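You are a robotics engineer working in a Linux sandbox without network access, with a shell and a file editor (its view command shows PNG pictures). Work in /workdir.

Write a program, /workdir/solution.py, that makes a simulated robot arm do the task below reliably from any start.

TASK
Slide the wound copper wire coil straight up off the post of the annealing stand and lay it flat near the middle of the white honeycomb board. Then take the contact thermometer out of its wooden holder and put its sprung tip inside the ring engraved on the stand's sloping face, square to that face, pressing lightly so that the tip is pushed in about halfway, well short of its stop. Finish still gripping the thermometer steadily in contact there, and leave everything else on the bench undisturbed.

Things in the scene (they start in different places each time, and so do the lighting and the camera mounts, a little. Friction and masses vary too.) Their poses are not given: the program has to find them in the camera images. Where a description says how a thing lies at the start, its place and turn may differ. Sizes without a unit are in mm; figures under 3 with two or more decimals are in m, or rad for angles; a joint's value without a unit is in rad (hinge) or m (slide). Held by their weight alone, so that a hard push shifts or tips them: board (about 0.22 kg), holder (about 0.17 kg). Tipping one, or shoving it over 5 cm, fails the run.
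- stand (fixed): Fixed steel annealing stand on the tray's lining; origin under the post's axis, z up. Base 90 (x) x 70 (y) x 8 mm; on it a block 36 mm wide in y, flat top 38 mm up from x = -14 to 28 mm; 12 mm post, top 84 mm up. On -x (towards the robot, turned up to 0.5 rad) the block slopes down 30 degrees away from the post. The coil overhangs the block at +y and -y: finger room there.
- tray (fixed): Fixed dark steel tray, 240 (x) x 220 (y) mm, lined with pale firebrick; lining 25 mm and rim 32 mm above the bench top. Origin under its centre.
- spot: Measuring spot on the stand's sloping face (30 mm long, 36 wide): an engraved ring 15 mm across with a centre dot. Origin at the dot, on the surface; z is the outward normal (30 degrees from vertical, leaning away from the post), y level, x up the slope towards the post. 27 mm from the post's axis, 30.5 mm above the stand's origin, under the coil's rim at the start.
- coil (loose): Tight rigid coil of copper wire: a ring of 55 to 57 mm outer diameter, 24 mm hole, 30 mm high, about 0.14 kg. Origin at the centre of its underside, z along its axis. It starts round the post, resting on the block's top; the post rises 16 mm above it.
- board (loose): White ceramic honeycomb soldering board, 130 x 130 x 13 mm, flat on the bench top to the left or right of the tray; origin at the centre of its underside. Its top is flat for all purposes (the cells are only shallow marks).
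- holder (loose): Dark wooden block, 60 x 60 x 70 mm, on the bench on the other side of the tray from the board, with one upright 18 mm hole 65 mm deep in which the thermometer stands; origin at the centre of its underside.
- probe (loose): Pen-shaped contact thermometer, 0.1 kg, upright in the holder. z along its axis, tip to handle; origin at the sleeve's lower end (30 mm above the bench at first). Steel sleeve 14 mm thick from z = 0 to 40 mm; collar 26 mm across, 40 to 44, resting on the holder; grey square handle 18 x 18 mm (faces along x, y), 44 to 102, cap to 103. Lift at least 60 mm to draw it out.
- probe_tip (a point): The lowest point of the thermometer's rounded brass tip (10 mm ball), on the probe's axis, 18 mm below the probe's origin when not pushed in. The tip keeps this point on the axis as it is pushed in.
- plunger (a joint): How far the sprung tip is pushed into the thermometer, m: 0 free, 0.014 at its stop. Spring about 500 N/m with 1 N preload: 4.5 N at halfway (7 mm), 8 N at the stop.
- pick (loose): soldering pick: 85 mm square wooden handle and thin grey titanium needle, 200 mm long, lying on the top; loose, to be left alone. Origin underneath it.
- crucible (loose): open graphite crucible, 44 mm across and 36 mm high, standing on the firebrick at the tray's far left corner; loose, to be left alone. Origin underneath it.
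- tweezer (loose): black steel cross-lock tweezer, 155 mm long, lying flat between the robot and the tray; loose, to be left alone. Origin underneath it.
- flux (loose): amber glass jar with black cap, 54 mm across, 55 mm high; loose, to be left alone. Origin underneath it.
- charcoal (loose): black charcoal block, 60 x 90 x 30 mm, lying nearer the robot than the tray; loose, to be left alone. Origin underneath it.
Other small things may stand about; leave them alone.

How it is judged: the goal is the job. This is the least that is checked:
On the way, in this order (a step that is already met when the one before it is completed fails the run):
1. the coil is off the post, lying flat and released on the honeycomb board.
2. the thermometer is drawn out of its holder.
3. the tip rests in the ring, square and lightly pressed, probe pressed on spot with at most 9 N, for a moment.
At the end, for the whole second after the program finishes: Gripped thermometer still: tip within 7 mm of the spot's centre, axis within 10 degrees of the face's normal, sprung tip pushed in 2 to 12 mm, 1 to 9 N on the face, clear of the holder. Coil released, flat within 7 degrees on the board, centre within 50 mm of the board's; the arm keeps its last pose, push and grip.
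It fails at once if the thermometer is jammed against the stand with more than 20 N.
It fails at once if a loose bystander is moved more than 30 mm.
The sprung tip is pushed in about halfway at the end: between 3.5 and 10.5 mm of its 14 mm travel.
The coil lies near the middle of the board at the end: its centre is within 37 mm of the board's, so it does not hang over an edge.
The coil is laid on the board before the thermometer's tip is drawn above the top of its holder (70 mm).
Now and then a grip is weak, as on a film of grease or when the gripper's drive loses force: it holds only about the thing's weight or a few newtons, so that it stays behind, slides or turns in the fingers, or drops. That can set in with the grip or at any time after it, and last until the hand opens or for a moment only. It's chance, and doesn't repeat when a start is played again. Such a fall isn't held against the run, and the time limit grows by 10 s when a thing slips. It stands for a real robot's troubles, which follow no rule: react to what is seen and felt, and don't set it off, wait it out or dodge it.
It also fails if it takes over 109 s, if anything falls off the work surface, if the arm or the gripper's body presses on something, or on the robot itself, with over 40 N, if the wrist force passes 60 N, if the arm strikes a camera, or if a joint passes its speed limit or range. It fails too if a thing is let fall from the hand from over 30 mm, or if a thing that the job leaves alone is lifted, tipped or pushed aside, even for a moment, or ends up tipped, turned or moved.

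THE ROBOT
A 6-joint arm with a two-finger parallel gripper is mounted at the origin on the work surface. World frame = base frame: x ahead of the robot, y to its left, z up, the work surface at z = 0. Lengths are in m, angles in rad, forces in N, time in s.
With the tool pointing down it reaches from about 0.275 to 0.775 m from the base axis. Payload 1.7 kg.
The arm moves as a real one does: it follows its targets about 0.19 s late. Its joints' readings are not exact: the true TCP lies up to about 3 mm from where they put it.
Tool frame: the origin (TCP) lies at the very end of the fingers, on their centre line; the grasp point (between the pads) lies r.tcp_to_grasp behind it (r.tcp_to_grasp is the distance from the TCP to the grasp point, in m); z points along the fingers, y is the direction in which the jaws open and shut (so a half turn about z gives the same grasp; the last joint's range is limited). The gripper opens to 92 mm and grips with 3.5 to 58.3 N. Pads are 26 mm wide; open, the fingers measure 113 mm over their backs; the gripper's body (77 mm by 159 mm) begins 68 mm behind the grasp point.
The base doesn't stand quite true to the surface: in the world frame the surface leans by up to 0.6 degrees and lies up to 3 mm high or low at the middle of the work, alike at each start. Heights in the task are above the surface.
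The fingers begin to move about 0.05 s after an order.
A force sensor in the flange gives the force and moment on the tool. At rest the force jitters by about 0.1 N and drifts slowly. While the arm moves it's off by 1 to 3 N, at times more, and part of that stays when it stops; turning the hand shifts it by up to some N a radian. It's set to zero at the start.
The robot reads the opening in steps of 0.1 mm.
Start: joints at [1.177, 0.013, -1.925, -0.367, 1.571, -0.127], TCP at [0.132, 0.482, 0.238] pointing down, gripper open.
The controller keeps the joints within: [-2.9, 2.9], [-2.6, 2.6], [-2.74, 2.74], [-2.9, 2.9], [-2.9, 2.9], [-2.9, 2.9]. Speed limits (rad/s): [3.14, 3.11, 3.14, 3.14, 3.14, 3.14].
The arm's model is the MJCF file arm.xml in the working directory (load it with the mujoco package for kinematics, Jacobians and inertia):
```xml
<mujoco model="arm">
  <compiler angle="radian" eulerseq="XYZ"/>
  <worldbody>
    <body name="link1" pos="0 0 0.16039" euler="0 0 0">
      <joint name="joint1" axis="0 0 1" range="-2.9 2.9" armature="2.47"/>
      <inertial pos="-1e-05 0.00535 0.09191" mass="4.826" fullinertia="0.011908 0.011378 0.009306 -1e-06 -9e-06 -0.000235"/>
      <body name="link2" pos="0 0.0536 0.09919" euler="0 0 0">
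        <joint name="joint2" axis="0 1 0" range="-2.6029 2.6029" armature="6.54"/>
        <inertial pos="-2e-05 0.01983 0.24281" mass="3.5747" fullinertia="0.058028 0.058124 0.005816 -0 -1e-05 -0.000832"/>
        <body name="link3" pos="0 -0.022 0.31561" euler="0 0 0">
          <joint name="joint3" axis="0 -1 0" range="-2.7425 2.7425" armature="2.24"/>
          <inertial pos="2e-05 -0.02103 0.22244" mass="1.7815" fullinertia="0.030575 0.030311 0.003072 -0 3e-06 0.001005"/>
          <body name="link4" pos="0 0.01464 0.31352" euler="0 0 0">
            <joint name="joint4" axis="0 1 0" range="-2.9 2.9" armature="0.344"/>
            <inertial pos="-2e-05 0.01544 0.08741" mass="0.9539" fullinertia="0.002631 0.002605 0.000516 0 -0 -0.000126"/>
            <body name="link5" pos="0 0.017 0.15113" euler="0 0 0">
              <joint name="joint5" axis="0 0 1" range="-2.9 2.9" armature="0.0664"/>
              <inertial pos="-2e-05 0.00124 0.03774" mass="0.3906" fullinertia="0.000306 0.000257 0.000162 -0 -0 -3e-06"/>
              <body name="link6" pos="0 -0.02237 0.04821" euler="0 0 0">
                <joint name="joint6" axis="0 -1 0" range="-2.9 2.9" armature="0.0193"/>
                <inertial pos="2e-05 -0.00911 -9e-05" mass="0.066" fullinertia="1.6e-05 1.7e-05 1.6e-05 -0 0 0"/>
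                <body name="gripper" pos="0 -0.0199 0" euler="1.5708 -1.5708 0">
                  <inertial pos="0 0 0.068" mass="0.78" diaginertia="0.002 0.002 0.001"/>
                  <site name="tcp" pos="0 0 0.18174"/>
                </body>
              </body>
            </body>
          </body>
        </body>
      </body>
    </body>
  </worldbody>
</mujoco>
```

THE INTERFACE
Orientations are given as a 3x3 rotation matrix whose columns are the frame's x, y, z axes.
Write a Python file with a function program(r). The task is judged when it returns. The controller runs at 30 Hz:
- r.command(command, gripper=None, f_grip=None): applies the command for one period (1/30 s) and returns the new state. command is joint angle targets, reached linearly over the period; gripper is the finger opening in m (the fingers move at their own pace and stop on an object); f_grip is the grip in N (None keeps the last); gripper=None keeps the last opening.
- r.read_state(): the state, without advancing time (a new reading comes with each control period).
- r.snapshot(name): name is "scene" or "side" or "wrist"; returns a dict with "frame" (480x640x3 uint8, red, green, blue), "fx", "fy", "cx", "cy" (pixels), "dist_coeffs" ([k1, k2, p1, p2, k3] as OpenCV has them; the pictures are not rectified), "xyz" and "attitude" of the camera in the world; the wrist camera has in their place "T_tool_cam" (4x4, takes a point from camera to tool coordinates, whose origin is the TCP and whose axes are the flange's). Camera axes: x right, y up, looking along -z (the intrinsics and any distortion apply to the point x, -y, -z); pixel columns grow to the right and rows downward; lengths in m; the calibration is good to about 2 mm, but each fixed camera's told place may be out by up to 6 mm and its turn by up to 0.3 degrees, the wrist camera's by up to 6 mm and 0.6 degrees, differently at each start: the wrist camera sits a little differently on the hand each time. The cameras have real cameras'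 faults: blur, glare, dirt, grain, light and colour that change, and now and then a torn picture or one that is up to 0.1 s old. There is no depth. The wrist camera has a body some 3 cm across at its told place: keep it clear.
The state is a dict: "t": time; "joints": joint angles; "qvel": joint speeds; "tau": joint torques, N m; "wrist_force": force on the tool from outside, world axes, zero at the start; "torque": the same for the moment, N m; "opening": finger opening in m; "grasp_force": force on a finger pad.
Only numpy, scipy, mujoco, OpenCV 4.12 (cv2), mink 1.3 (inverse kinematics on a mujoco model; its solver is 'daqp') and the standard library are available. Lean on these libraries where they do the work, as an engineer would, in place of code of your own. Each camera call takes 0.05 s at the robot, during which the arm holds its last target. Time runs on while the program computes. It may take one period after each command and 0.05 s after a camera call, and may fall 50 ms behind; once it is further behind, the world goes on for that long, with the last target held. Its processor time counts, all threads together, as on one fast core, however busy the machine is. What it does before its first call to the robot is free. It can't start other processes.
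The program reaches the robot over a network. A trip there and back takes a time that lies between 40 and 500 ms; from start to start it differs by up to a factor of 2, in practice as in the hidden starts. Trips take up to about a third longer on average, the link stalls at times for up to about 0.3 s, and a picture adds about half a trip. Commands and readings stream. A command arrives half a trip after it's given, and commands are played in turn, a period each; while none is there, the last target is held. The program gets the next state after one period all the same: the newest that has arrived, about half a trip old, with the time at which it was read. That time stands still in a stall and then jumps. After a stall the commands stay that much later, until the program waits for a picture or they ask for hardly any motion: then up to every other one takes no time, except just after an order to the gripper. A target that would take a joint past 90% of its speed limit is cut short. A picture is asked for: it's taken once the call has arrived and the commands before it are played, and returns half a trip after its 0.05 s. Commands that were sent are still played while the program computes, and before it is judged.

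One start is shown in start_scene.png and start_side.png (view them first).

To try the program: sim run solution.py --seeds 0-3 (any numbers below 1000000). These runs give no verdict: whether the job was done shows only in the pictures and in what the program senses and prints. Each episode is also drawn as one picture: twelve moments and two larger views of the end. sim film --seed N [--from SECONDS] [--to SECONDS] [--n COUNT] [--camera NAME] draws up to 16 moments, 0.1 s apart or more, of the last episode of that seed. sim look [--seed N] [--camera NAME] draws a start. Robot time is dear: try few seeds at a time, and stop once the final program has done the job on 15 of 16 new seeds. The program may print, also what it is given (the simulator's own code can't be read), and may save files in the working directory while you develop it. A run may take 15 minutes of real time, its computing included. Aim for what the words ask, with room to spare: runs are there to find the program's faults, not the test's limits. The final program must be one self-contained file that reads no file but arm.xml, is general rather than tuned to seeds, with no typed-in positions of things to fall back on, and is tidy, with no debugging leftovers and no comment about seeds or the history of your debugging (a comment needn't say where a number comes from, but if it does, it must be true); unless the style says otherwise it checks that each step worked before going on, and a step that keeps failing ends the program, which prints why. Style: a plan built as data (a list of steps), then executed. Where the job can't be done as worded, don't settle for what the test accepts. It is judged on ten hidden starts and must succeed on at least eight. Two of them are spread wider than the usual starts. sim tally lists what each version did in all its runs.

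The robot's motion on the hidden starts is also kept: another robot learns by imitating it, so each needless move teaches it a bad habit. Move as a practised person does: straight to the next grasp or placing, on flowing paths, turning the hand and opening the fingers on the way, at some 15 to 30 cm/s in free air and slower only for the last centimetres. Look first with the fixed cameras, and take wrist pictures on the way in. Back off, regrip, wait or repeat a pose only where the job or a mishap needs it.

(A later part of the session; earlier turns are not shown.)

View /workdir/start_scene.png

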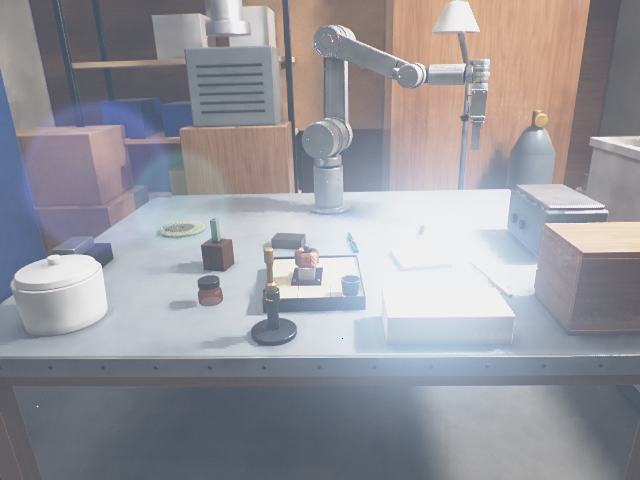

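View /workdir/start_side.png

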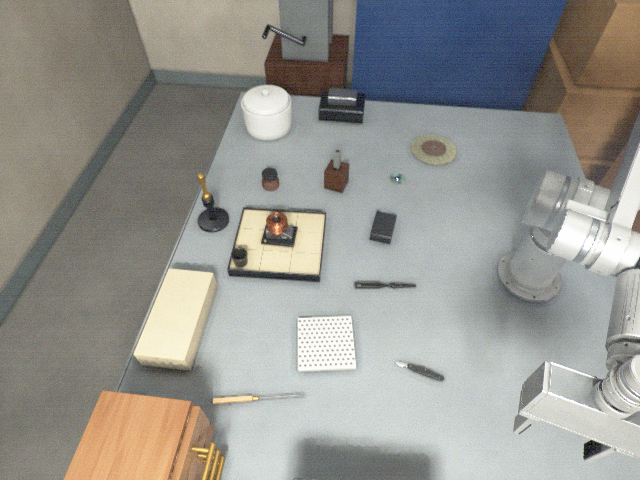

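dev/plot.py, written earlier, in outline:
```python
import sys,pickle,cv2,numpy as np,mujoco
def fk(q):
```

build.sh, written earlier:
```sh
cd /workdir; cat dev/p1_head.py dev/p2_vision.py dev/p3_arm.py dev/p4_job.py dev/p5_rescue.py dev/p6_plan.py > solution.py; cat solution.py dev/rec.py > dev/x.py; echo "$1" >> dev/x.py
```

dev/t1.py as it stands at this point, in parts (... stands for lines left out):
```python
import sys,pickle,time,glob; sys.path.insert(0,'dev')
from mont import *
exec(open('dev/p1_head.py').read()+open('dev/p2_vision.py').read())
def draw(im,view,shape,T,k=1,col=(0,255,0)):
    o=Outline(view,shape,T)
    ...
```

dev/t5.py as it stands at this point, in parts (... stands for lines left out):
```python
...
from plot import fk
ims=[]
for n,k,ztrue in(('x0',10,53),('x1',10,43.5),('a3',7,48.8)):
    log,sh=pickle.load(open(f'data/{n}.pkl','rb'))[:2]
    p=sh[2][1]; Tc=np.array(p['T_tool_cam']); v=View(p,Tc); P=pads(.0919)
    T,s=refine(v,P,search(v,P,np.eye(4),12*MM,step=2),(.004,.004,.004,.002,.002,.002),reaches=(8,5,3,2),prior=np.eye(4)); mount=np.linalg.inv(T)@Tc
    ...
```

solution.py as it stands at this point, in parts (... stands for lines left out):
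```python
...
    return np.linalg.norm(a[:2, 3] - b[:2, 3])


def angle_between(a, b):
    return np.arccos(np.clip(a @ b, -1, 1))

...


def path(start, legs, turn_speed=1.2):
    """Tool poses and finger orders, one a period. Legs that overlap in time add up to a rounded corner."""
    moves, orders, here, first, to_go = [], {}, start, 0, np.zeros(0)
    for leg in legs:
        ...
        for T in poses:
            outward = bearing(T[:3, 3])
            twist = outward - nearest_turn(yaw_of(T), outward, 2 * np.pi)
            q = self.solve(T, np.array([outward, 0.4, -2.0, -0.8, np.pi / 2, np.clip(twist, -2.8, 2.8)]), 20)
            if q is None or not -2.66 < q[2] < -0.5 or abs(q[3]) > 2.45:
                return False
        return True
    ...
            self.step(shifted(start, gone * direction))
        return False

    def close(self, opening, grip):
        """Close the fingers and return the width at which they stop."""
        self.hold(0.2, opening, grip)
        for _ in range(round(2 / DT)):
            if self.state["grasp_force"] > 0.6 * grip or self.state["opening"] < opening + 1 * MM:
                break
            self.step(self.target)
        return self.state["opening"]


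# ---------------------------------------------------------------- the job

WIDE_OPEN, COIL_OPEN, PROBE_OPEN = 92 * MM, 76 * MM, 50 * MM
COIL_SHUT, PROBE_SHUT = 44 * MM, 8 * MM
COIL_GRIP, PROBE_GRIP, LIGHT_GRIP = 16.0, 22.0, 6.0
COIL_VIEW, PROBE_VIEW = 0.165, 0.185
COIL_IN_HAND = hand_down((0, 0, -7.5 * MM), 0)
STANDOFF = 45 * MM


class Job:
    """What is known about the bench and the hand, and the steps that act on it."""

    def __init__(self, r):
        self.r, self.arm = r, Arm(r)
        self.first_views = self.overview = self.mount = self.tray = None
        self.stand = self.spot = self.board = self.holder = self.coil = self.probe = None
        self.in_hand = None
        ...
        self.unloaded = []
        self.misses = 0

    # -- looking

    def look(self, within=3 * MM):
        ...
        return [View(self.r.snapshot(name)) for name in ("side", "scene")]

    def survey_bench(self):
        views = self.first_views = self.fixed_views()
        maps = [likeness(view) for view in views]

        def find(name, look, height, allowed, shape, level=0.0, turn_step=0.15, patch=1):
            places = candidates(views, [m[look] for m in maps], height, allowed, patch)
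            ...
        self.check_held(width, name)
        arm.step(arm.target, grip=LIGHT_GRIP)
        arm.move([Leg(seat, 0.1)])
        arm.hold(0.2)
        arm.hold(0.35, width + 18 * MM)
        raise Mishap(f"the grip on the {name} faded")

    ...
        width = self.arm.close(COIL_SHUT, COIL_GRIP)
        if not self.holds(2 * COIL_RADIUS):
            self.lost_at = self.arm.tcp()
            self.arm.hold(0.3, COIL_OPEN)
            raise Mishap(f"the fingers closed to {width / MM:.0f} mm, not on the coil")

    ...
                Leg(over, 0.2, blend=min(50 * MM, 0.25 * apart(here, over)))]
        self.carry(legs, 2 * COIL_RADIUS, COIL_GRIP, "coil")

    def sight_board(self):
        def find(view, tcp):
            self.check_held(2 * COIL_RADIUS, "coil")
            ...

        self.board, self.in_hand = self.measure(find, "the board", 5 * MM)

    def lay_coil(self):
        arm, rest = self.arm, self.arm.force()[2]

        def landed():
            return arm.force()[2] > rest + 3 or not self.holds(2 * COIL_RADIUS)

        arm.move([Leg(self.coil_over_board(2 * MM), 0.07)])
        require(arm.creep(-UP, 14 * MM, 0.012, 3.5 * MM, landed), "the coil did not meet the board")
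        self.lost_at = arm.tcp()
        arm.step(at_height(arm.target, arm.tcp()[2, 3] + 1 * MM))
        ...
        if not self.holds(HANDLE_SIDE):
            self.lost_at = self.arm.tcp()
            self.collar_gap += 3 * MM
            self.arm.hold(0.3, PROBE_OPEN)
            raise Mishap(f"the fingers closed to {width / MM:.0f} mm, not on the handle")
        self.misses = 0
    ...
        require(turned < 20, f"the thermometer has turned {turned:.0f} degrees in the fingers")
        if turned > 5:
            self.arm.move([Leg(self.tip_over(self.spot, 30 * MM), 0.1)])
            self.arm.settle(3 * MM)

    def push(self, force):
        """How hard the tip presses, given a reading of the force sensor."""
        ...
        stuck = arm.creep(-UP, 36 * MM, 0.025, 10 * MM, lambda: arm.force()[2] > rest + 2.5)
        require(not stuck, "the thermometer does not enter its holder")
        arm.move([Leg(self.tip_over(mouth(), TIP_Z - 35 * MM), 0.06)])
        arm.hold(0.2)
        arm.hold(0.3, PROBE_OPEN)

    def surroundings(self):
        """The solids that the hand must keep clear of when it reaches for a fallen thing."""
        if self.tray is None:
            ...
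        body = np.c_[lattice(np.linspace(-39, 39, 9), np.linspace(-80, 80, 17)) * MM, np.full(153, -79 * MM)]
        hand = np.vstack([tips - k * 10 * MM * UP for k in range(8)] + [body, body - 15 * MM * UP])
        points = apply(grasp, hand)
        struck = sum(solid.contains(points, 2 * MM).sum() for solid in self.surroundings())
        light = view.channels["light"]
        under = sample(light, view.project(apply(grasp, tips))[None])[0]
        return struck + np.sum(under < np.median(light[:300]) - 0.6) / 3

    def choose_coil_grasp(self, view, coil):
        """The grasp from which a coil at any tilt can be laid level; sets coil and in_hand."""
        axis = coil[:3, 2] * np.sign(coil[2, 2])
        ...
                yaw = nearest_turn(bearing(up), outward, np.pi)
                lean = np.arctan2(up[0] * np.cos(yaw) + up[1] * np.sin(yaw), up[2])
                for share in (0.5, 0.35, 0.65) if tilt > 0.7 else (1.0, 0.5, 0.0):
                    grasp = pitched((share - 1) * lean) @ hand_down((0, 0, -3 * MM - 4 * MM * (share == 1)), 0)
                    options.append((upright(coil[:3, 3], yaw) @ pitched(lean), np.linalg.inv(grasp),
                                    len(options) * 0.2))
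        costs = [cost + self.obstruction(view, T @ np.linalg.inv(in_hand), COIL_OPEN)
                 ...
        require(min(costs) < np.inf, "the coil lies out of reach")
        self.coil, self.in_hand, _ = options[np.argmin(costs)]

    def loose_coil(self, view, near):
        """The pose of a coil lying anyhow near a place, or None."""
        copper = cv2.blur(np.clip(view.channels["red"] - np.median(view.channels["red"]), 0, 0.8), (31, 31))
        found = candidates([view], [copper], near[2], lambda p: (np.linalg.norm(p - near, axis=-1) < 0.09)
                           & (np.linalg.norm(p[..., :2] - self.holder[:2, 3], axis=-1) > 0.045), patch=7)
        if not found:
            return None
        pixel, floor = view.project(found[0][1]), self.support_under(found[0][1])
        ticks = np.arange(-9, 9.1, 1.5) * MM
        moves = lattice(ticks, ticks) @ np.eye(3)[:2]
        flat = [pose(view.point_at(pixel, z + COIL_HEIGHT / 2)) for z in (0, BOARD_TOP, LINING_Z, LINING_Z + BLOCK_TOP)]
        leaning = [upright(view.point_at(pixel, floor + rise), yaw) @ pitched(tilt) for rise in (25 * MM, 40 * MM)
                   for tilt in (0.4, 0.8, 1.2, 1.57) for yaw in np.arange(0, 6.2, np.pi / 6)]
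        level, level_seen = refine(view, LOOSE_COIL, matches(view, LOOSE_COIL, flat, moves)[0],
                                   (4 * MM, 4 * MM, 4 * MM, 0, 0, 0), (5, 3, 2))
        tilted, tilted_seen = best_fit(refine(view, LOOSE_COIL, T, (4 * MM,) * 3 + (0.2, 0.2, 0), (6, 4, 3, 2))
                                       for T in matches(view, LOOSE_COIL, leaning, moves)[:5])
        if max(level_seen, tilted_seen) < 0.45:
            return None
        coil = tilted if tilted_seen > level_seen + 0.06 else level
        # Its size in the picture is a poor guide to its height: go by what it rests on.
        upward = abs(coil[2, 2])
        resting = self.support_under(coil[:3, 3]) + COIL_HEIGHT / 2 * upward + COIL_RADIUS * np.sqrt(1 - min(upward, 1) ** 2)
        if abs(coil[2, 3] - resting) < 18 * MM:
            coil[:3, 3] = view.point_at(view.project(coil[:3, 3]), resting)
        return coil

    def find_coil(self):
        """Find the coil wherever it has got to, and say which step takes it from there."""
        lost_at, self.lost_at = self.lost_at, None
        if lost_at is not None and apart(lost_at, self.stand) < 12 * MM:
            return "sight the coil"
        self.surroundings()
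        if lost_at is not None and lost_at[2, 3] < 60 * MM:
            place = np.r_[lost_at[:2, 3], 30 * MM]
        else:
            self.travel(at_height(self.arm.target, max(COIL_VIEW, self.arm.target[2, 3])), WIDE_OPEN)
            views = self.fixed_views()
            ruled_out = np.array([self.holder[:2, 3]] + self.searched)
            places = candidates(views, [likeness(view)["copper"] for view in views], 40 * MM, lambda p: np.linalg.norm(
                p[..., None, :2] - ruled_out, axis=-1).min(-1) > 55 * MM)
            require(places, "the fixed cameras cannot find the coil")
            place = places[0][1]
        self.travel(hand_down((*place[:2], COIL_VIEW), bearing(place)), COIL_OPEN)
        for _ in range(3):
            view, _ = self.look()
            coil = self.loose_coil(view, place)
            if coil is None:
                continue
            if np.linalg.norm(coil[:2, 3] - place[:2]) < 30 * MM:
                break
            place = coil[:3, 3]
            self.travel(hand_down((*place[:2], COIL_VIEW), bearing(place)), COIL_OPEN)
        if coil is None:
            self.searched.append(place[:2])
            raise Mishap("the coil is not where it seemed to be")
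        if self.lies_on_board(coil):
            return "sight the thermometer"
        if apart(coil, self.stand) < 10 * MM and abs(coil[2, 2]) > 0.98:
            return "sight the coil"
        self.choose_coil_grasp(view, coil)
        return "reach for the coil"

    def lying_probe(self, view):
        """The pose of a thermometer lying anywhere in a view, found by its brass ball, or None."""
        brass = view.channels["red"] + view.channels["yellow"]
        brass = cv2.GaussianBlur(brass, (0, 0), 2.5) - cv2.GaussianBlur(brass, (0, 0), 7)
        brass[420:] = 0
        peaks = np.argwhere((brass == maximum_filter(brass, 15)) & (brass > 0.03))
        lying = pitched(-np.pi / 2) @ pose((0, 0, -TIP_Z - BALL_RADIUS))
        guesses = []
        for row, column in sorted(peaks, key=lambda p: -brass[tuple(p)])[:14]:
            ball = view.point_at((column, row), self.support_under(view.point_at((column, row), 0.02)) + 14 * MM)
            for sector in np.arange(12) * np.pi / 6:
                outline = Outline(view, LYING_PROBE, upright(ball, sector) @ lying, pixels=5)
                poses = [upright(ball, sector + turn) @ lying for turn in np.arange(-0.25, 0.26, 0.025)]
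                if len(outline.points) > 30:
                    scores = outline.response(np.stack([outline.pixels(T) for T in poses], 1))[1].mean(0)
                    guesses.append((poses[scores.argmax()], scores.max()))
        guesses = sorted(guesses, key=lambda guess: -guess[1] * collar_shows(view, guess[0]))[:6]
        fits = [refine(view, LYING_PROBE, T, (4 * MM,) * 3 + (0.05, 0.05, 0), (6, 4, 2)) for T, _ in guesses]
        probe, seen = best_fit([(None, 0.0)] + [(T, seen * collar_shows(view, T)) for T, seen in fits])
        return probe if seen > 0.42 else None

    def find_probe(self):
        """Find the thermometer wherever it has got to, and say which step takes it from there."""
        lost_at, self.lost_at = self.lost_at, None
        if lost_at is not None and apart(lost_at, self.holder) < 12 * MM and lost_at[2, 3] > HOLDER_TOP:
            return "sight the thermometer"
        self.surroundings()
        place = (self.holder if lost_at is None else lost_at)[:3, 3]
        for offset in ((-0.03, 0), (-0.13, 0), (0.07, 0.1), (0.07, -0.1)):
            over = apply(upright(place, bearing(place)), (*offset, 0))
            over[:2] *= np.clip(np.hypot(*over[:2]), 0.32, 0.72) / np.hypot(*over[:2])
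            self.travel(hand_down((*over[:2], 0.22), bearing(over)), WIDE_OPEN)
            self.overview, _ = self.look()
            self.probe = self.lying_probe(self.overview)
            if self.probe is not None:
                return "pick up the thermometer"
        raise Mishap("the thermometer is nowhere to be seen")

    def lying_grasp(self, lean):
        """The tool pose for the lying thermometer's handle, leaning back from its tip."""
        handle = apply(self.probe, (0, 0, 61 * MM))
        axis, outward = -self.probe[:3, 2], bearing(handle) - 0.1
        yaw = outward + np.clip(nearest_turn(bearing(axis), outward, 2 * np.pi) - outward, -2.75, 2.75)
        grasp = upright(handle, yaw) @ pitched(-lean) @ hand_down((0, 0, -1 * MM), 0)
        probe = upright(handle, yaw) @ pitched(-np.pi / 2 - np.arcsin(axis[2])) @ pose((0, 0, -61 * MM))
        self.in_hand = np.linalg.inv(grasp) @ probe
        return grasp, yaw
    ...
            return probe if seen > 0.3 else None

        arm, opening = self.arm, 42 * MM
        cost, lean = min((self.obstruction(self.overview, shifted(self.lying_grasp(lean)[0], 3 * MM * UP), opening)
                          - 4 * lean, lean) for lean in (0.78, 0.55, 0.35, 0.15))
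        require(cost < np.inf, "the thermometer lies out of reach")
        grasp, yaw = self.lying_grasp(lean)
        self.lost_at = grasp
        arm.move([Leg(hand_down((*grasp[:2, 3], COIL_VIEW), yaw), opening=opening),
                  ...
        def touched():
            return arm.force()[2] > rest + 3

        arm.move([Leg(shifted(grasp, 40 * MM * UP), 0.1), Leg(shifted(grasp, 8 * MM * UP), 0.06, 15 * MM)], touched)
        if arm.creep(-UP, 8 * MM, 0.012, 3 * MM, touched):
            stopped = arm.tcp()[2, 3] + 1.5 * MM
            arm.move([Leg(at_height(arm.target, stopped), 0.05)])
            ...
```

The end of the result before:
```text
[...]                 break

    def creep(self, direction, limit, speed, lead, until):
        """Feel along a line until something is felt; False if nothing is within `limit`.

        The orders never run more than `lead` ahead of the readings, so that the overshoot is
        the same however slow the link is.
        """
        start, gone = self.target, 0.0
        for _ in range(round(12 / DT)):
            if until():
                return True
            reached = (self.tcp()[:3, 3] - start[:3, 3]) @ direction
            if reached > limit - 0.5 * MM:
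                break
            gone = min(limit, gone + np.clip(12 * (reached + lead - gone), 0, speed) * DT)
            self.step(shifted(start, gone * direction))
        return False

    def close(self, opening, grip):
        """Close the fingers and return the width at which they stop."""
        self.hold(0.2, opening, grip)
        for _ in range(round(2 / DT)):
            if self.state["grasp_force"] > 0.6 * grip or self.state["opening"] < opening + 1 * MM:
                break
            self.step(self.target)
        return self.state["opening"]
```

```bash
cd /workdir; wc -l dev/p[1-6]*.py; python - <<'E'
s=open('dev/p3_arm.py').read()
a=s.index("    def close(")
s=s[:a]+'''    def close(self, opening, grip):
        """Close the fingers and return the width at which they stop."""
        self.hold(0.2, opening, grip)
        touching = 0
        for _ in range(round(2 / DT)):
            touching += self.state["grasp_force"] > 1
            shut = self.state["opening"] < opening + 1 * MM
            if shut or touching > 4 or self.state["grasp_force"] > 0.6 * grip:
                break
            self.step(self.target)
        return self.state["opening"]

    def let_go(self, opening):
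        self.step(self.target, opening)
        for _ in range(round(1.5 / DT)):
            if self.state["opening"] > opening - 4 * MM:
                break
            self.step(self.target)

'''
s=s.replace('''    """Tool poses and finger orders, one a period. Legs that overlap in time add up to a rounded corner."""''','''    """Tool poses and finger orders, one a period. Overlapping legs add up to a rounded corner."""''')
s=s.replace('''            q = self.solve(T, np.array([outward, 0.4, -2.0, -0.8, np.pi / 2, np.clip(twist, -2.8, 2.8)]), 20)
''','''            elbow_up = np.array([outward, 0.4, -2.0, -0.8, np.pi / 2, np.clip(twist, -2.8, 2.8)])
            q = self.solve(T, elbow_up, 20)
''')
open('dev/p3_arm.py','w').write(s)

s=open('dev/p4_job.py').read()
s=s.replace("arm.hold(0.35, width + 18 * MM)","arm.let_go(width + 18 * MM)").replace("self.arm.hold(0.3, COIL_OPEN)","self.arm.let_go(COIL_OPEN)").replace("self.arm.hold(0.3, PROBE_OPEN)","self.arm.let_go(PROBE_OPEN)")
a=s.index("        self.first_views = self.overview"); b=s.index("    # -- looking")
s=s[:a]+'''        self.stand = self.spot = self.tray = self.board = self.holder = None
        self.coil = self.probe = None
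        self.mount = None           # the wrist camera in the tool frame
        self.in_hand = None         # the thing in hand, in the tool frame
        self.twist = 0.0            # its turn about its own axis at the place it is brought to
        self.collar_gap = 5 * MM    # between the fingertips and the thermometer's collar
        self.unloaded = []          # force readings along the spot's normal before contact
        self.misses = 0             # presses that went wrong with this grip
        self.lost_at = None         # the tool's pose when a thing was last let go or lost
        self.searched = []          # places where a fallen coil was looked for in vain
        self.first_view = None      # the side picture from the start
        self.overview = None        # the wrist picture in which a fallen thermometer was found

'''+s[b:]
s=s.replace("        views = self.first_views = self.fixed_views()\n","        views = self.fixed_views()\n        self.first_view = views[0]\n")
a=s.index("    def sight_board"); b=s.index("    def lay_coil")
s=s[:a]+'''    def coil_in_view(self, view, tcp):
        """Where the held coil is: it may have slid down in the fingers, or have been gripped askew."""
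        held = tcp @ self.in_hand
        coil = matches(view, COIL, [held], np.arange(4, -24, -1.5)[:, None] * MM * UP)[0]
        coil, seen = refine(view, COIL, coil, (2 * MM, 1 * MM, 8 * MM, 0, 0, 0), (4, 3, 2), held)
        if seen < 0.4:
            moves = lattice(range(-14, 15, 2), range(-16, 25, 2)) * MM @ tcp[:3, [0, 2]].T
            coil = matches(view, COIL, [held], moves)[0]
            coil, seen = refine(view, COIL, coil, (4 * MM, 4 * MM, 4 * MM, 0, 0, 0))
        return coil if seen > 0.3 else held

    def sight_board(self):
        """Measure the coil's height over the board. If glare hides the board's edges, the fixed
        cameras' estimate stands: it is good enough for a landing made by feel."""
        view, tcp = self.look(5 * MM)
        self.check_held(2 * COIL_RADIUS, "coil")
        coil = self.coil_in_view(view, tcp)
        self.in_hand = np.linalg.inv(tcp) @ coil
        view.hand.append(cylinder(COIL_RADIUS, -COIL_HEIGHT / 2, COIL_HEIGHT / 2, coil))
        for reach, enough in ((22 * MM, 0.5), (60 * MM, 0.7)):
            board = search(view, BOARD, self.board, reach, (-0.06, 0, 0.06), step=2.5)
            board, seen = refine(view, BOARD, board, (0.01, 0.01, 4 * MM, 0, 0, 0.1), (8, 4, 2))
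            if seen > enough:
                self.board = board
                break

'''+s[b:]
s=s.replace("arm.move([Leg(self.coil_over_board(2 * MM), 0.07)])","arm.move([Leg(self.coil_over_board(2 * MM), 0.07)], until=lambda: arm.force()[2] > rest + 6)")
s=s.replace("arm.creep(-UP, 14 * MM, 0.012","arm.creep(-UP, 18 * MM, 0.012")
open('dev/p4_job.py','w').write(s)

s=open('dev/p5_rescue.py').read()
s=s.replace("        arm.hold(0.2)\n        arm.hold(0.3, PROBE_OPEN)","        arm.settle(3 * MM)\n        arm.let_go(PROBE_OPEN)")
a=s.index("    def surroundings"); b=s.index("    def choose_coil_grasp")
s=s[:a]+'''    def find_tray(self):
        if self.tray is None:
            tray = search(self.first_view, TRAY, upright((*self.stand[:2, 3], 0)), 80 * MM,
                          np.arange(-0.4, 0.41, 0.05))
            self.tray, _ = refine(self.first_view, TRAY, tray, (0.01, 0.01, 0, 0, 0, 0.1), (2, 1.5))

    def surroundings(self):
        """The solids that the hand must keep clear of when it reaches for a fallen thing."""
        x, y = TRAY_SIZE / 2
        solids = [box(*TRAY_SIZE, 0, LINING_Z, self.tray)]
        for side in (-1, 1):
            solids += [box(6 * MM, 2 * y, 0, RIM_Z, self.tray @ pose((side * (x - 3 * MM), 0, 0))),
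                       box(2 * x, 6 * MM, 0, RIM_Z, self.tray @ pose((0, side * (y - 3 * MM), 0)))]
        crucible = self.tray @ pose((x - 32 * MM, y - 32 * MM, LINING_Z))
        return solids + [cylinder(30 * MM, 0, 36 * MM, crucible),
                         box(90 * MM, 70 * MM, 0, 8 * MM, self.stand @ pose((-3 * MM, 0, 0))),
                         box(68 * MM, 36 * MM, 0, BLOCK_TOP, self.stand @ pose((-6 * MM, 0, 0))),
                         cylinder(6 * MM, 0, POST_TOP, self.stand),
                         box(BOARD_SIDE, BOARD_SIDE, 0, BOARD_TOP, self.board),
                         box(HOLDER_SIDE, HOLDER_SIDE, 0, HOLDER_TOP, self.holder),
                         cylinder(13 * MM, 0, PROBE_Z + PROBE_TOP, self.holder)]

    def support_under(self, point):
        """The height of the flat surface under a point: lining, board or bench."""
        for frame, size, top in ((self.tray, TRAY_SIZE, LINING_Z), (self.board, BOARD_SIDE, BOARD_TOP)):
            if np.all(np.abs(apply(np.linalg.inv(frame), point)[:2]) < size / 2):
                return frame[2, 3] + top
        ends = np.array(sorted([self.board[1:3, 3], self.holder[1:3, 3]], key=lambda end: end[0]))
        return np.interp(point[1], ends[:, 0], ends[:, 1])

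    def obstruction(self, view, grasp, opening):
        """How badly a grasp is in the way of known solids, and of dark things in the picture."""
        if not self.arm.reaches(grasp, shifted(grasp, 70 * MM * UP)):
            return np.inf
        across, along = lattice(np.linspace(-13, 13, 5), [2, 6, 11]).T * MM
        tips = np.vstack([np.c_[across, side * (opening / 2 + along), 0 * across] for side in (-1, 1)])
        palm = lattice(np.linspace(-39, 39, 9), np.linspace(-80, 80, 17)) * MM @ np.eye(3)[:2]
        hand = np.vstack([tips - back * MM * UP for back in range(0, 80, 10)]
                         + [palm - back * MM * UP for back in (79, 94)])
        struck = sum(solid.contains(apply(grasp, hand), 2 * MM).sum() for solid in self.surroundings())
        light = view.channels["light"]
        under = sample(light, view.project(apply(grasp, tips))[None])[0]
        return struck + np.sum(under < np.median(light[:300]) - 0.6) / 3

'''+s[b:]
s=s.replace("        self.surroundings()\n","        self.find_tray()\n")
s=s.replace('''                    grasp = pitched((share - 1) * lean) @ hand_down((0, 0, -3 * MM - 4 * MM * (share == 1)), 0)
''','''                    depth = 7 * MM if share == 1 else 3 * MM
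                    grasp = pitched((share - 1) * lean) @ hand_down((0, 0, -depth), 0)
''')
a=s.index("    def loose_coil"); b=s.index("    def lying_grasp")
s=s[:a]+'''    def loose_coil(self, view, near):
        """The pose of a coil lying anyhow near a place, or None."""
        def allowed(p):
            return (distances(p, [near]) < 0.09) & (distances(p, [self.holder[:3, 3]]) > 0.045)

        red = view.channels["red"]
        copper = cv2.blur(np.clip(red - np.median(red), 0, 0.8), (31, 31))
        found = candidates([view], [copper], near[2], allowed, patch=7)
        if not found:
            return None
        pixel, floor = view.project(found[0][1]), self.support_under(found[0][1])
        ticks = np.arange(-9, 9.1, 1.5) * MM
        moves = lattice(ticks, ticks) @ np.eye(3)[:2]
        flat = [pose(view.point_at(pixel, z + COIL_HEIGHT / 2))
                for z in (0, BOARD_TOP, LINING_Z, LINING_Z + BLOCK_TOP)]
        leaning = [upright(view.point_at(pixel, floor + rise), yaw) @ pitched(tilt)
                   for rise in (25 * MM, 40 * MM) for tilt in (0.4, 0.8, 1.2, 1.57)
                   for yaw in np.arange(12) * np.pi / 6]
        level, level_seen = refine(view, LOOSE_COIL, matches(view, LOOSE_COIL, flat, moves)[0],
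                                   (4 * MM, 4 * MM, 4 * MM, 0, 0, 0), (5, 3, 2))
        tilted, tilted_seen = best_fit(
            refine(view, LOOSE_COIL, T, (4 * MM, 4 * MM, 4 * MM, 0.2, 0.2, 0), (6, 4, 3, 2))
            for T in matches(view, LOOSE_COIL, leaning, moves)[:5])
        if max(level_seen, tilted_seen) < 0.45:
            return None
        coil = tilted if tilted_seen > level_seen + 0.06 else level
        # Its size in the picture is a poor guide to its height: go by what it rests on.
        resting = (self.support_under(coil[:3, 3]) + COIL_HEIGHT / 2 * abs(coil[2, 2])
                   + COIL_RADIUS * np.hypot(*coil[:2, 2]))
        if abs(coil[2, 3] - resting) < 18 * MM:
            coil[:3, 3] = view.point_at(view.project(coil[:3, 3]), resting)
        return coil

    def find_coil(self):
        """Find the coil wherever it has got to, and say which step takes it from there."""
        lost_at, self.lost_at = self.lost_at, None
        if lost_at is not None and apart(lost_at, self.stand) < 12 * MM:
            return "sight the coil"
        self.find_tray()
        if lost_at is not None and lost_at[2, 3] < 60 * MM:
            place = np.r_[lost_at[:2, 3], 30 * MM]
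        else:
            self.travel(at_height(self.arm.target, max(COIL_VIEW, self.arm.target[2, 3])), WIDE_OPEN)
            views, ruled_out = self.fixed_views(), [self.holder[:3, 3]] + self.searched
            places = candidates(views, [likeness(view)["copper"] for view in views], 40 * MM,
                                lambda p: distances(p, ruled_out) > 55 * MM)
            require(places, "the fixed cameras cannot find the coil")
            place = places[0][1]
        for _ in range(3):
            self.travel(hand_down((*place[:2], COIL_VIEW), bearing(place)), COIL_OPEN)
            view, _ = self.look()
            coil = self.loose_coil(view, place)
            if coil is not None:
                if apart(coil, pose(place)) < 30 * MM:
                    break
                place = coil[:3, 3]
        if coil is None:
            self.searched.append(place)
            raise Mishap("the coil is not where it seemed to be")
        if self.lies_on_board(coil):
            return "sight the thermometer"
        if apart(coil, self.stand) < 10 * MM and abs(coil[2, 2]) > 0.98:
            return "sight the coil"
        self.choose_coil_grasp(view, coil)
        return "reach for the coil"

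    def lying_probe(self, view):
        """The pose of a thermometer lying anywhere in a view, found by its brass ball, or None."""
        brass = view.channels["red"] + view.channels["yellow"]
        brass = cv2.GaussianBlur(brass, (0, 0), 2.5) - cv2.GaussianBlur(brass, (0, 0), 7)
        brass[420:] = 0  # the gripper's own body
        peaks = np.argwhere((brass == maximum_filter(brass, 15)) & (brass > 0.03))
        lying = pitched(-np.pi / 2) @ pose((0, 0, -TIP_Z - BALL_RADIUS))
        guesses = []
        for row, column in sorted(peaks, key=lambda p: -brass[tuple(p)])[:14]:
            floor = self.support_under(view.point_at((column, row), 20 * MM))
            ball = view.point_at((column, row), floor + 14 * MM)
            for sector in np.arange(12) * np.pi / 6:
                outline = Outline(view, LYING_PROBE, upright(ball, sector) @ lying, pixels=5)
                poses = [upright(ball, sector + turn) @ lying for turn in np.arange(-0.25, 0.26, 0.025)]
                if len(outline.points) > 30:
                    scores = outline.response(np.stack([outline.pixels(T) for T in poses], 1))[1].mean(0)
                    guesses.append((poses[scores.argmax()], scores.max()))
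        guesses.sort(key=lambda guess: -guess[1] * collar_shows(view, guess[0]))
        fits = [refine(view, LYING_PROBE, T, (4 * MM, 4 * MM, 4 * MM, 0.05, 0.05, 0), (6, 4, 2))
                for T, _ in guesses[:6]]
        probe, seen = best_fit([(None, 0.0)] + [(T, seen * collar_shows(view, T)) for T, seen in fits])
        return probe if seen > 0.42 else None

    def find_probe(self):
        """Find the thermometer wherever it has got to, and say which step takes it from there."""
        lost_at, self.lost_at = self.lost_at, None
        if lost_at is not None and apart(lost_at, self.holder) < 12 * MM and lost_at[2, 3] > HOLDER_TOP:
            return "sight the thermometer"
        self.find_tray()
        place = (self.holder if lost_at is None else lost_at)[:3, 3]
        for offset in ((-0.03, 0), (-0.13, 0), (0.07, 0.1), (0.07, -0.1)):
            over = apply(upright(place, bearing(place)), (*offset, 0))
            over[:2] *= np.clip(np.hypot(*over[:2]), 0.32, 0.72) / np.hypot(*over[:2])
            self.travel(hand_down((*over[:2], 0.22), bearing(over)), WIDE_OPEN)
            view, _ = self.look()
            probe = self.lying_probe(view)
            if probe is not None:
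                self.probe, self.overview = probe, view
                return "pick up the thermometer"
        raise Mishap("the thermometer is nowhere to be seen")

'''+s[b:]
s=s.replace('''        cost, lean = min((self.obstruction(self.overview, shifted(self.lying_grasp(lean)[0], 3 * MM * UP), opening)
                          - 4 * lean, lean) for lean in (0.78, 0.55, 0.35, 0.15))
        require(cost < np.inf, "the thermometer lies out of reach")
''','''        costs = {}
        for lean in (0.78, 0.55, 0.35, 0.15):
            grasp = shifted(self.lying_grasp(lean)[0], 3 * MM * UP)
            costs[lean] = self.obstruction(self.overview, grasp, opening) - 4 * lean
        lean = min(costs, key=costs.get)
        require(costs[lean] < np.inf, "the thermometer lies out of reach")
''')
s=s.replace('''        arm.move([Leg(shifted(grasp, 40 * MM * UP), 0.1), Leg(shifted(grasp, 8 * MM * UP), 0.06, 15 * MM)], touched)''','''        arm.move([Leg(shifted(grasp, 40 * MM * UP), 0.1),
                  Leg(shifted(grasp, 8 * MM * UP), 0.06, blend=15 * MM)], until=touched)''')
s=s.replace('"""The tool pose for the lying thermometer\'s handle, leaning back from its tip."""','"""The tool\'s pose and yaw for the lying handle, leaning back from the tip; sets in_hand."""')
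open('dev/p5_rescue.py','w').write(s)
s=open('dev/p1_head.py').read()
s=s.replace('''def angle_between''','''def distances(points, places):
    """How far each of an array of points is from the nearest of some places, seen from above."""
    return np.linalg.norm(points[..., None, :2] - np.array(places)[:, :2], axis=-1).min(-1)


def angle_between''')
open('dev/p1_head.py','w').write(s)
E
sh dev/build.sh; awk 'length>108{print FILENAME":"FNR": "length}' dev/p[1-6]*.py
cat > dev/stress2.py <<'E'
import sys,pickle,copy; sys.path.insert(0,'dev')
from plot import fk
exec(open('solution.py').read())
from multiprocessing import Pool
from types import SimpleNamespace as NS
Y,X=np.mgrid[:480,:640]
def degrade(p,mode,rng):
    p=dict(p); f=p['frame'].astype(float); u=np.array([335,270])+rng.normal(0,35,2); r2=(X-u[0])**2+(Y-u[1])**2
    if mode=='dirt': a=.75*np.exp(-(r2/45**2)**2)[...,None]; f=f*(1-a)+a*f.mean((0,1))
    elif mode=='glare': a=.65*np.exp(-r2/130**2)[...,None]; f=f*(1-a)+a*np.array([235,245,255])
    elif mode=='dark': f=f*min(1,55/f.mean())+rng.normal(0,4,f.shape)
    elif mode=='over': f=f*255/np.median(f)
    elif mode=='blur': f=cv2.GaussianBlur(f,(0,0),1.5)
    elif mode=='torn': k=int(u[1]); f[k:]=np.roll(f[k:],12,1)
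    p['frame']=np.uint8(np.clip(f,0,255)); return p
def run(n,mode):
    rng=np.random.default_rng(hash((n,mode))%2**32); log,sh,fits=pickle.load(open(f'data/{n}.pkl','rb'))
    first=lambda nm:next(f[0] for f in fits if f[1]==nm)
    j=Job.__new__(Job); j.fixed_views=lambda:[View(sh[k][1]) for k in(0,1)]; j.survey_bench(); j.travel=lambda*a:None; j.probe=None
    j.r=NS(snapshot=lambda n:degrade(sh[2][1],mode,rng),read_state=lambda:sh[2][2],tcp_to_grasp=.0115); j.arm=NS(move=lambda*a:0,settle=lambda*a:0); out={}; j.twist=0
    def at(k):
        def look(*a):
            H=fk(sh[k][2]['joints']); v=View(degrade(sh[k][1],mode,rng),H@j.mount); j.arm.state=sh[k][2]; v.hand=fingers(sh[k][2]['opening'],H); return v,H
        j.look=look
    try:
        j.measure_mount(); out['mount']=apply(np.array(sh[2][1]['T_tool_cam'])@np.linalg.inv(j.mount),(0,0,.06))
        j.mount=np.linalg.inv(next(f[2] for f in fits if f[1]=='pads'))@np.array(sh[2][1]['T_tool_cam'])
        at(3); j.sight_coil(); out['coil']=j.coil[:3,3]; out['stand']=j.stand[:3,3]
        at(first('BOARD')); j.sight_board(); out['board']=j.board[:3,3]; out['inh']=j.in_hand[:3,3]
        at(first('BOARD')+1); j.check_coil_laid()
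        at(first('HOLDER')); j.sight_probe(); out['probe']=j.probe[:3,3]; out['yaw']=np.array([yaw_of(j.probe)*.02])
        j.in_hand=hand_down((0,0,.049),0) if n!='d7' else np.linalg.inv(pose((0,0,.066))@pitched(.15)@hand_down((0,0,-.015),0))
        at(first('RING')); j.aim_probe(); out['spot']=j.spot[:3,3]; out['tip']=apply(j.in_hand,(0,0,-.018))*[1,1,.4]
    except Mishap as m: out['err']=str(m)
    return out
def one(n):
    ref=run(n,'none'); L=[]
    for mode in('dirt','glare','dark','over','blur','torn'):
        o=run(n,mode); L.append((n,mode,{k:(v if k=='err' else round(float(np.linalg.norm(v-ref[k]))*1e3,1)) for k,v in o.items() if k=='err' or np.linalg.norm(v-ref[k])>.0025}))
    return L
if __name__=='__main__':
    for L in Pool(4).map(one,sys.argv[1:]):
        for x in L:
            if x[2]: print(x)
E
OMP_NUM_THREADS=1 python dev/stress2.py a3 c10 d7 d12 d13 d14
```

```text
   95 dev/p1_head.py
  370 dev/p2_vision.py
  154 dev/p3_arm.py
  373 dev/p4_job.py
  244 dev/p5_rescue.py
   63 dev/p6_plan.py
 1299 total
dev/p2_vision.py:293: 109
('a3', 'dirt', {'err': 'the wrist camera cannot make out the thermometer in its holder'})
('a3', 'glare', {'err': 'the wrist camera cannot make out the thermometer in its holder'})
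('a3', 'dark', {'err': 'the wrist camera cannot make out the thermometer in its holder'})
('a3', 'over', {'err': 'the wrist camera cannot make out the thermometer in its holder'})
('a3', 'blur', {'err': 'the wrist camera cannot make out the thermometer in its holder'})
('a3', 'torn', {'mount': 4.8, 'board': 5.5, 'err': 'the wrist camera cannot make out the thermometer in its holder'})
('c10', 'dirt', {'err': 'the wrist camera cannot make out the thermometer in its holder'})
('c10', 'glare', {'err': 'the wrist camera cannot make out the thermometer in its holder'})
('c10', 'dark', {'err': "the wrist camera cannot make out the coil flat on the board's middle"})
('c10', 'over', {'err': "the wrist camera cannot make out the coil flat on the board's middle"})
('c10', 'blur', {'err': 'the wrist camera cannot make out the thermometer in its holder'})
('c10', 'torn', {'mount': 5.1, 'coil': 6.2, 'err': 'the wrist camera cannot make out the thermometer in its holder'})
('d7', 'dirt', {'err': 'the wrist camera cannot make out the thermometer in its holder'})
('d7', 'glare', {'err': 'the wrist camera cannot make out the thermometer in its holder'})
('d7', 'dark', {'err': 'the wrist camera cannot make out the coil on its post'})
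('d7', 'over', {'err': 'the wrist camera cannot make out the thermometer in its holder'})
('d7', 'blur', {'err': 'the wrist camera cannot make out the thermometer in its holder'})
('d7', 'torn', {'mount': 4.9, 'board': 3.5, 'inh': 3.6, 'err': 'the wrist camera cannot make out the thermometer in its holder'})
('d12', 'dirt', {'err': 'the wrist camera cannot make out the thermometer in its holder'})
('d12', 'glare', {'err': 'the wrist camera cannot make out the thermometer in its holder'})
('d12', 'dark', {'err': 'the wrist camera cannot make out the thermometer in its holder'})
('d12', 'over', {'coil': 3.0, 'err': 'the wrist camera cannot make out the thermometer in its holder'})
('d12', 'blur', {'err': 'the wrist camera cannot make out the thermometer in its holder'})
('d12', 'torn', {'mount': 4.7, 'coil': 5.3, 'inh': 10.5, 'err': 'the wrist camera cannot make out the thermometer in its holder'})
('d13', 'dirt', {'err': 'the wrist camera cannot make out the thermometer in its holder'})
('d13', 'glare', {'err': 'the wrist camera cannot make out the thermometer in its holder'})
('d13', 'dark', {'err': "the wrist camera cannot make out the coil flat on the board's middle"})
('d13', 'over', {'err': 'the wrist camera cannot make out the thermometer in its holder'})
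('d13', 'blur', {'err': 'the wrist camera cannot make out the thermometer in its holder'})
('d13', 'torn', {'mount': 4.6, 'coil': 4.3, 'err': 'the wrist camera cannot make out the thermometer in its holder'})
('d14', 'dirt', {'err': 'the wrist camera cannot make out the thermometer in its holder'})
('d14', 'glare', {'err': 'the wrist camera cannot make out the thermometer in its holder'})
('d14', 'dark', {'err': "the wrist camera cannot make out the coil flat on the board's middle"})
('d14', 'over', {'err': 'the wrist camera cannot make out the thermometer in its holder'})
('d14', 'blur', {'err': 'the wrist camera cannot make out the thermometer in its holder'})
('d14', 'torn', {'err': 'the wrist camera cannot make out the finger pads'})
```

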